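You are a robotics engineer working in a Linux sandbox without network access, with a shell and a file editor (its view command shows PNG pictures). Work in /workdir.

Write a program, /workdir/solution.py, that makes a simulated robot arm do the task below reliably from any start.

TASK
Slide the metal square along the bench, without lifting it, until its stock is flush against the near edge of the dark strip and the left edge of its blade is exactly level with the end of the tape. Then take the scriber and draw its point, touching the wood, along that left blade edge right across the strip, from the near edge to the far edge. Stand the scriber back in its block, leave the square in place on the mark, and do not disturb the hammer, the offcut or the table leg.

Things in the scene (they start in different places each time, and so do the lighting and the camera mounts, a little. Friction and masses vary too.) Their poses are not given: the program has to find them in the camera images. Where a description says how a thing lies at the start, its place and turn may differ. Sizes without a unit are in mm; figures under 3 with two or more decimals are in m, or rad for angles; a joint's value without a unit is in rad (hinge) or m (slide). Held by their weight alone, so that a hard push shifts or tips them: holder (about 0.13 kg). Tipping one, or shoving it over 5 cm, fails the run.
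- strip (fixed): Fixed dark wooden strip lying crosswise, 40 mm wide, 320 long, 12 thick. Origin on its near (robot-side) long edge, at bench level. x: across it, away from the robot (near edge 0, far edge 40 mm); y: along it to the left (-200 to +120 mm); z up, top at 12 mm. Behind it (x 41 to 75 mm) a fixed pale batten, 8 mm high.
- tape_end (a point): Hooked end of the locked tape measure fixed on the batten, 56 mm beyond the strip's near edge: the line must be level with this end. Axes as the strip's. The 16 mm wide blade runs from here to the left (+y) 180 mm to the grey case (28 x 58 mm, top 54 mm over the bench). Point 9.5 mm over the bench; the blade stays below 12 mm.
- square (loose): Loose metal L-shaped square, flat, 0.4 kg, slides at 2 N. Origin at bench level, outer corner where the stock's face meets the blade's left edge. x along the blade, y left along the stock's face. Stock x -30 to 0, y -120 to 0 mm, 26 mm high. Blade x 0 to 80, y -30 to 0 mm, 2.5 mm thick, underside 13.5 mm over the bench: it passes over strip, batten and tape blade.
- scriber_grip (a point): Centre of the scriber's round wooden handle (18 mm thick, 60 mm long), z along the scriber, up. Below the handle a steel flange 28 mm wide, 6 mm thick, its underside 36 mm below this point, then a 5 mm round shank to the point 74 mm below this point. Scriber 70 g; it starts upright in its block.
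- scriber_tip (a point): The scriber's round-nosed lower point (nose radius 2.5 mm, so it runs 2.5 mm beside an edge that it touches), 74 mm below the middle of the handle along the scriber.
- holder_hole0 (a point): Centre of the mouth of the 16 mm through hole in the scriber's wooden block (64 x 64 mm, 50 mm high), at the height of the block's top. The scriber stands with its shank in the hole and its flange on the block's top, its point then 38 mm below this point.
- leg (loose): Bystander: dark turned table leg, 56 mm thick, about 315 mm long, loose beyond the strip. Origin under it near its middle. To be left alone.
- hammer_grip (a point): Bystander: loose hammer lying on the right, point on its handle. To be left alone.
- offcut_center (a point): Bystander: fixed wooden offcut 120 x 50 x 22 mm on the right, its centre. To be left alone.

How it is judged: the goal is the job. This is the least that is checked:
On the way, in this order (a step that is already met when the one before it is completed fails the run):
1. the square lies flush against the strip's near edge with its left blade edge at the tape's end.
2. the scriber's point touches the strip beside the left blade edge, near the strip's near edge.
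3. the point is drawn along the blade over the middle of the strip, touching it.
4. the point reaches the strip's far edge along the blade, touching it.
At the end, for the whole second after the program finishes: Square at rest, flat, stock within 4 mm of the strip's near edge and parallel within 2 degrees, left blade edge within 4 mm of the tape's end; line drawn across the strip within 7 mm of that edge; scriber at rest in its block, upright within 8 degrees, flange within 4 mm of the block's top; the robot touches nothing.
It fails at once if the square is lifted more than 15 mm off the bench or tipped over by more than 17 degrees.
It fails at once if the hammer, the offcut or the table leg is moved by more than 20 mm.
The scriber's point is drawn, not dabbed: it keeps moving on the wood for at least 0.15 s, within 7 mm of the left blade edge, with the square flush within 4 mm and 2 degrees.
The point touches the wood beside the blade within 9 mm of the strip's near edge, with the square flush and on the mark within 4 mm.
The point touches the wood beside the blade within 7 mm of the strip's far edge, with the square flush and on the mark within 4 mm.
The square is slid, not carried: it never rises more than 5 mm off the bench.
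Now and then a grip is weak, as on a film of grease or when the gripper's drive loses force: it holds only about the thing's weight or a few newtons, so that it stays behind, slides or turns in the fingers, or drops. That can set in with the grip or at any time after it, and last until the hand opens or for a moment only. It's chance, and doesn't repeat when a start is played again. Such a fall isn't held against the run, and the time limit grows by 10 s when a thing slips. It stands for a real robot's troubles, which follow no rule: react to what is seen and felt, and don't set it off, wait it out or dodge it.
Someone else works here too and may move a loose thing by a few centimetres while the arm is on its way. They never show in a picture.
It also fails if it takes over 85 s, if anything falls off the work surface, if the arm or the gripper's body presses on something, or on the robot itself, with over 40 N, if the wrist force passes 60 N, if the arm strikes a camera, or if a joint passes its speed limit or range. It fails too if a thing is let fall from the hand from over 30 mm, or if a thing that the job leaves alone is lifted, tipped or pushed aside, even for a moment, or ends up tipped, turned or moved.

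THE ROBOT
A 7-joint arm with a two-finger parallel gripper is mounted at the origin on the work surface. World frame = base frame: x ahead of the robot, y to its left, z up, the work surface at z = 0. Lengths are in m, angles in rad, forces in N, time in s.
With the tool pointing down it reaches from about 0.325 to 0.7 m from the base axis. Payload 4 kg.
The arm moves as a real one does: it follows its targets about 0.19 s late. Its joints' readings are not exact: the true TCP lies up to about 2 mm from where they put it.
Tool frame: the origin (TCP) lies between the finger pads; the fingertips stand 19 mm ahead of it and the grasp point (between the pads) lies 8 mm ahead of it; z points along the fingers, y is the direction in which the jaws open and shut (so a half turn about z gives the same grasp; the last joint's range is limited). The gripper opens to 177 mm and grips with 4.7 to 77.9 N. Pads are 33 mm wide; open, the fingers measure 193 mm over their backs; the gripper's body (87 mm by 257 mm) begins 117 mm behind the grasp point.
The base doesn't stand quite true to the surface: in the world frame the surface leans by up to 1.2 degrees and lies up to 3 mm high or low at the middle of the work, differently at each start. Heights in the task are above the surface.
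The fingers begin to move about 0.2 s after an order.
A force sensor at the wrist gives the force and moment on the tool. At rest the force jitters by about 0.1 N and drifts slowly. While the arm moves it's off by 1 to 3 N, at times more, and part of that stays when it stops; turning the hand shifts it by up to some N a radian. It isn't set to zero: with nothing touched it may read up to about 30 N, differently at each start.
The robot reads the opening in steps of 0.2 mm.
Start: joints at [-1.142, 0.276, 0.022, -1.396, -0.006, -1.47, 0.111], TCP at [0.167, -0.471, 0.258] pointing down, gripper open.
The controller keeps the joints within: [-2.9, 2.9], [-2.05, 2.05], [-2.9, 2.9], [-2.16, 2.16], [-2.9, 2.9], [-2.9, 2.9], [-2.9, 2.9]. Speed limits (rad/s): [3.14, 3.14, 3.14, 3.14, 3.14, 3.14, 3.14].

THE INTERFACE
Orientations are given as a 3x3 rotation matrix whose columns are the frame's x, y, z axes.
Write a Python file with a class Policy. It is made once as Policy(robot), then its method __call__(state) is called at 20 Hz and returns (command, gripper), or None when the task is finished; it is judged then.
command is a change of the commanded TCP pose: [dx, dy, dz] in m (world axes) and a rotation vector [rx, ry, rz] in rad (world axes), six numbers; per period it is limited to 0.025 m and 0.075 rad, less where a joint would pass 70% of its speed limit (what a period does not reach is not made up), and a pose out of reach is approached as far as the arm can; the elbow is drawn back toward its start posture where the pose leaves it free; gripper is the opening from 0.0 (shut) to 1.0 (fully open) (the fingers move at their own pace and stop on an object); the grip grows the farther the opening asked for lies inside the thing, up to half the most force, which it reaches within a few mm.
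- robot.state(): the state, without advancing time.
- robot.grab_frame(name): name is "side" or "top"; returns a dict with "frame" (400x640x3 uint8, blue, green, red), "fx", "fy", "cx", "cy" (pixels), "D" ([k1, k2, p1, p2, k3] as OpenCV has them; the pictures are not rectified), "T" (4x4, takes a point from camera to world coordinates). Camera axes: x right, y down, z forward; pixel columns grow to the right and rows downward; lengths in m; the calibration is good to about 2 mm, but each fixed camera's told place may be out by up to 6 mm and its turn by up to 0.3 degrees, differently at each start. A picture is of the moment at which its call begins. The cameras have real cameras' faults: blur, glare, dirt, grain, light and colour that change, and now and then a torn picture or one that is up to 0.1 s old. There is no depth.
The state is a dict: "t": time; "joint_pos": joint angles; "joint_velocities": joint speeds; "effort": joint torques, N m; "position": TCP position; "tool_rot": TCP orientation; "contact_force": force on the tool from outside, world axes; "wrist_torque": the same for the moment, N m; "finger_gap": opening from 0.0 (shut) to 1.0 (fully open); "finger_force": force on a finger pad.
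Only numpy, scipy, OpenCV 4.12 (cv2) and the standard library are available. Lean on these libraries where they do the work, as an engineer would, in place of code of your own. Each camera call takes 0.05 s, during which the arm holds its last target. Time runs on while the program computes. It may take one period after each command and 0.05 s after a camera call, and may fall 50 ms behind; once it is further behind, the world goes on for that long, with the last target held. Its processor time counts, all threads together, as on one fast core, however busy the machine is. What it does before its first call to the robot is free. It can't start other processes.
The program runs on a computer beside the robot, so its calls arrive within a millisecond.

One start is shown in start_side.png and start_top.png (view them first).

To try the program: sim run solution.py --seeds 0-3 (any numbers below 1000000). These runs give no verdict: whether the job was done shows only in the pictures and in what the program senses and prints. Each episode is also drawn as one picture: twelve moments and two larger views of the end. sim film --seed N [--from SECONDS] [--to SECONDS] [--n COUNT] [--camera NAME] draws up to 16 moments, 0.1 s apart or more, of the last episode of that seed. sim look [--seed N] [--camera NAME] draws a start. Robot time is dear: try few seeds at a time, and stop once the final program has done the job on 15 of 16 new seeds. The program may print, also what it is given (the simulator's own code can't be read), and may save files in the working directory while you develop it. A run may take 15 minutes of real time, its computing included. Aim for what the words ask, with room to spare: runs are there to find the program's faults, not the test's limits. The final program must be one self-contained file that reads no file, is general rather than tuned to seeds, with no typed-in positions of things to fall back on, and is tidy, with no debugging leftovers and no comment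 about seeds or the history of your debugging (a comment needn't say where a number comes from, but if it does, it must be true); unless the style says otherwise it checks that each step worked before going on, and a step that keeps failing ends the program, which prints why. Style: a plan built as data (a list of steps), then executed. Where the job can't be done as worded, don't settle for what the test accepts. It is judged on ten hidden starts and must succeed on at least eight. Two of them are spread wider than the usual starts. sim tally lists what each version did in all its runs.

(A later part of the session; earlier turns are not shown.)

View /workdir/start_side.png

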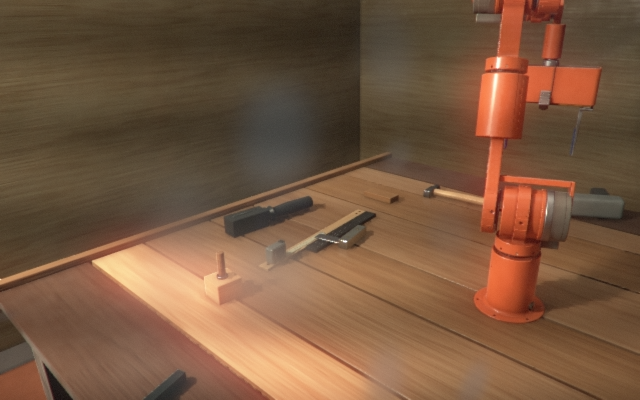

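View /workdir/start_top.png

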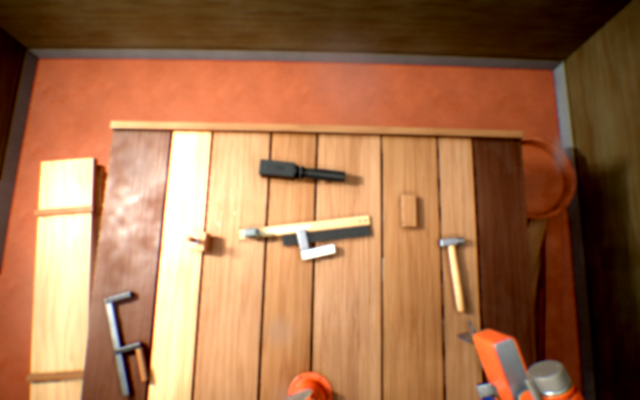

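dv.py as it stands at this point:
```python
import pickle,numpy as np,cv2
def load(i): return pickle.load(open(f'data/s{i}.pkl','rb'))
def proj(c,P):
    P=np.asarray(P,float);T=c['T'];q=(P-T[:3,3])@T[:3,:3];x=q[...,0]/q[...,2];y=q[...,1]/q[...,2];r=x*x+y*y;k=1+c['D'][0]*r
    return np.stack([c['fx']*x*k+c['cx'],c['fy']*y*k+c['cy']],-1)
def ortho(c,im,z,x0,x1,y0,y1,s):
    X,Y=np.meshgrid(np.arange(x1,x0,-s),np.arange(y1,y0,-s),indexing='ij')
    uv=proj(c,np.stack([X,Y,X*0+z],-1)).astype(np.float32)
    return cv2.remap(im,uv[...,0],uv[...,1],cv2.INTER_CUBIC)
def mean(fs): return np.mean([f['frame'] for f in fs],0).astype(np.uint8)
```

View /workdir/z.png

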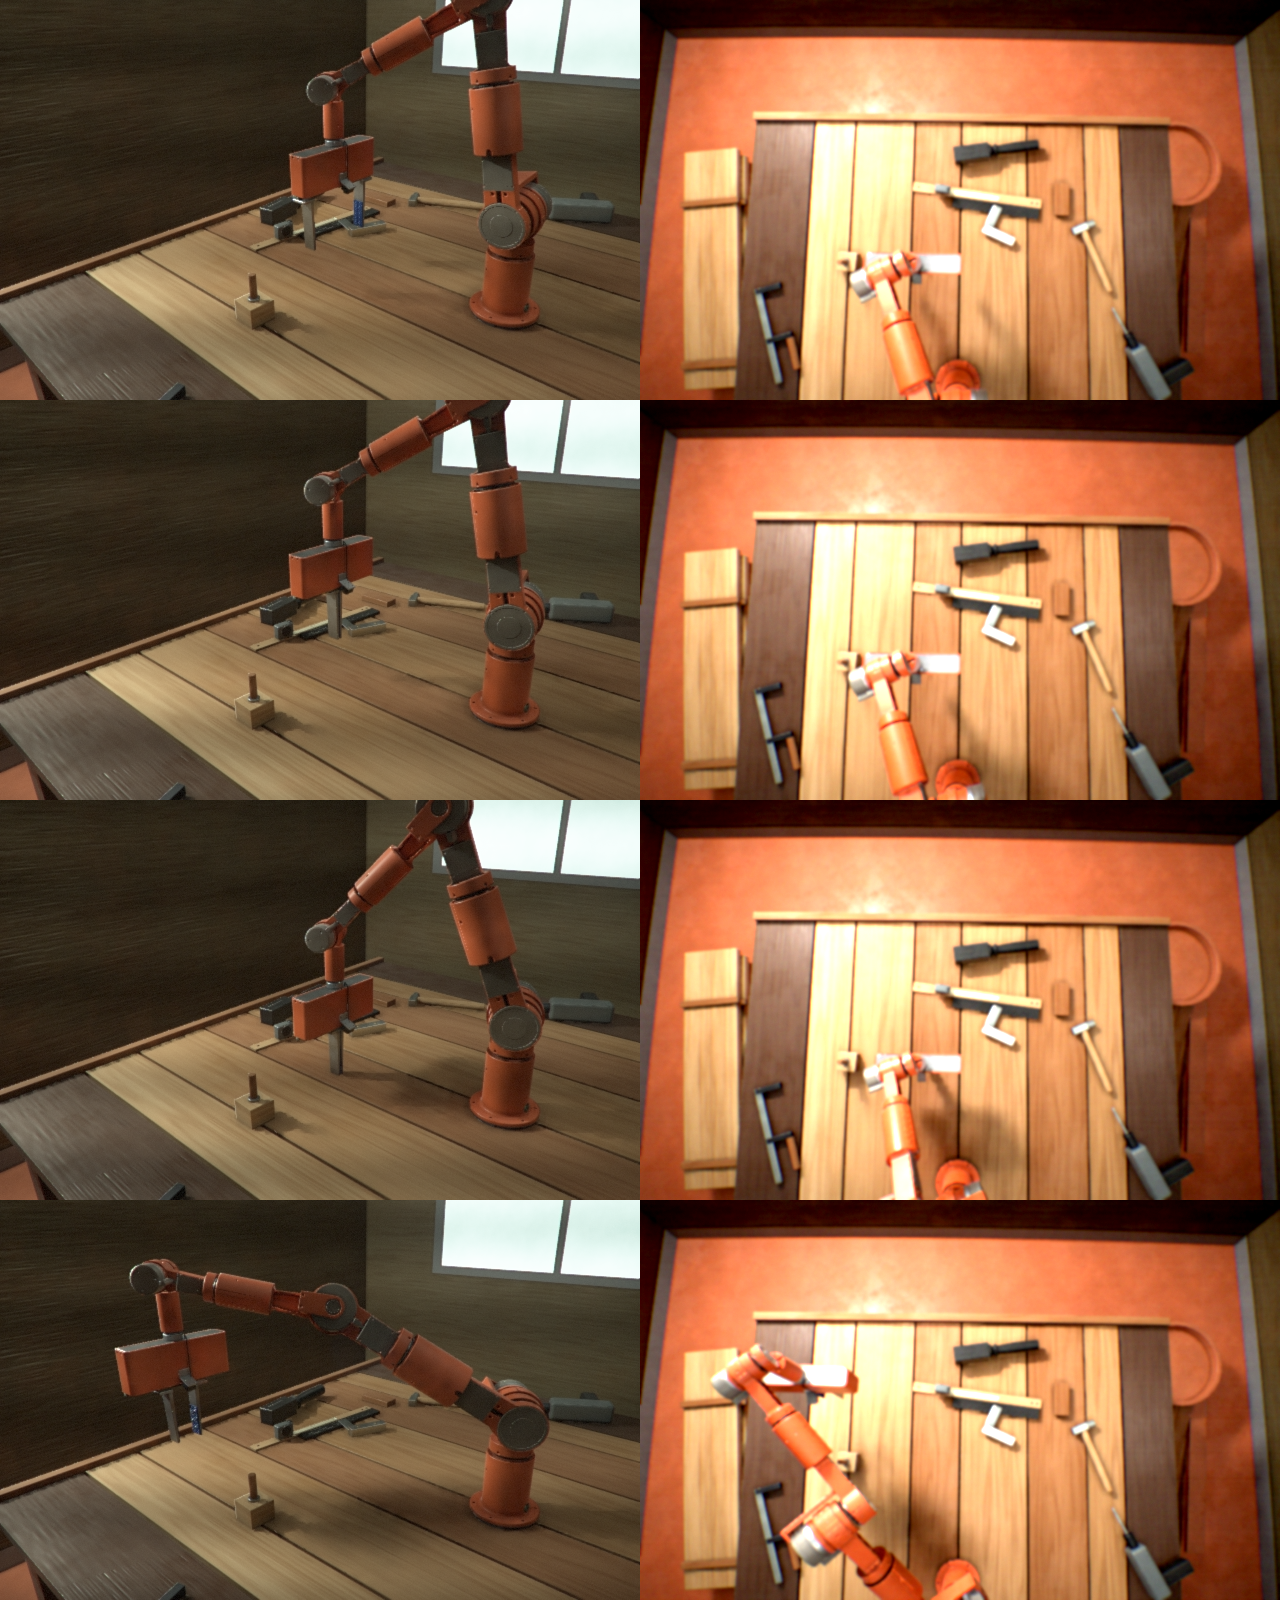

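```bash
cd /workdir; python3 -c "
from dv import *
L,F=pickle.load(open('data/exp1.pkl','rb'))
o=[]
for st,c,t in (F[0],F[2],F[3]):
  u,v=proj(c,st['position']+[0,0,.03]).astype(int); im=c['frame']; im=(255*(im/255.)**.7).astype(np.uint8)
  o.append(cv2.resize(im[v-40:v+35,u-40:u+40],None,fx=8,fy=8,interpolation=cv2.INTER_CUBIC))
p=[]
for i,P in ((3,[.555,.33,.05]),(0,[.48,.36,.05]),(2,[.5,.47,.05])):
  st,fr=load(i);c=fr['side'][0];u,v=proj(c,P).astype(int);p.append(cv2.resize(mean(fr['side'])[v-40:v+35,u-40:u+40],None,fx=8,fy=8,interpolation=cv2.INTER_CUBIC))
cv2.imwrite('z.png',cv2.vconcat([cv2.hconcat(o),cv2.hconcat(p)]))
for i in range(16):
  st,fr=load(i)
  print(i,[[round(float(np.abs(f['frame'].astype(int)-fr[n][0]['frame']).mean()),1) for f in fr[n][1:]] for n in fr])
print(np.array([l['wrist_torque'] for l in L[64:90]]).std(0))
"
```

View /workdir/z.png

```text
0 [[2.3, 3.7, 2.6], [1.4, 1.4, 1.4]]
1 [[5.2, 0.7, 14.6], [3.0, 2.5, 1.7]]
2 [[8.5, 14.0, 7.8], [1.5, 1.4, 1.4]]
3 [[10.0, 5.5, 1.3], [2.0, 2.0, 2.0]]
4 [[27.5, 18.8, 21.1], [5.7, 5.5, 5.3]]
5 [[8.6, 8.6, 8.1], [2.4, 2.4, 2.4]]
6 [[11.6, 15.0, 11.2], [6.6, 4.9, 2.7]]
7 [[1.2, 1.0, 16.1], [2.8, 2.3, 1.7]]
8 [[4.9, 4.7, 4.8], [1.6, 1.6, 1.6]]
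9 [[6.2, 8.5, 5.6], [1.8, 1.6, 1.5]]
10 [[26.6, 18.5, 20.4], [7.3, 5.3, 2.8]]
11 [[24.1, 18.3, 8.6], [20.7, 15.4, 7.0]]
12 [[1.4, 1.4, 1.3], [9.0, 6.8, 3.5]]
13 [[5.5, 9.8, 5.4], [1.5, 1.5, 1.5]]
14 [[19.1, 14.4, 6.4], [2.5, 2.3, 2.1]]
15 [[7.0, 7.0, 7.0], [2.5, 2.1, 1.7]]
[0.00549616 0.00543078 0.00543084]
```

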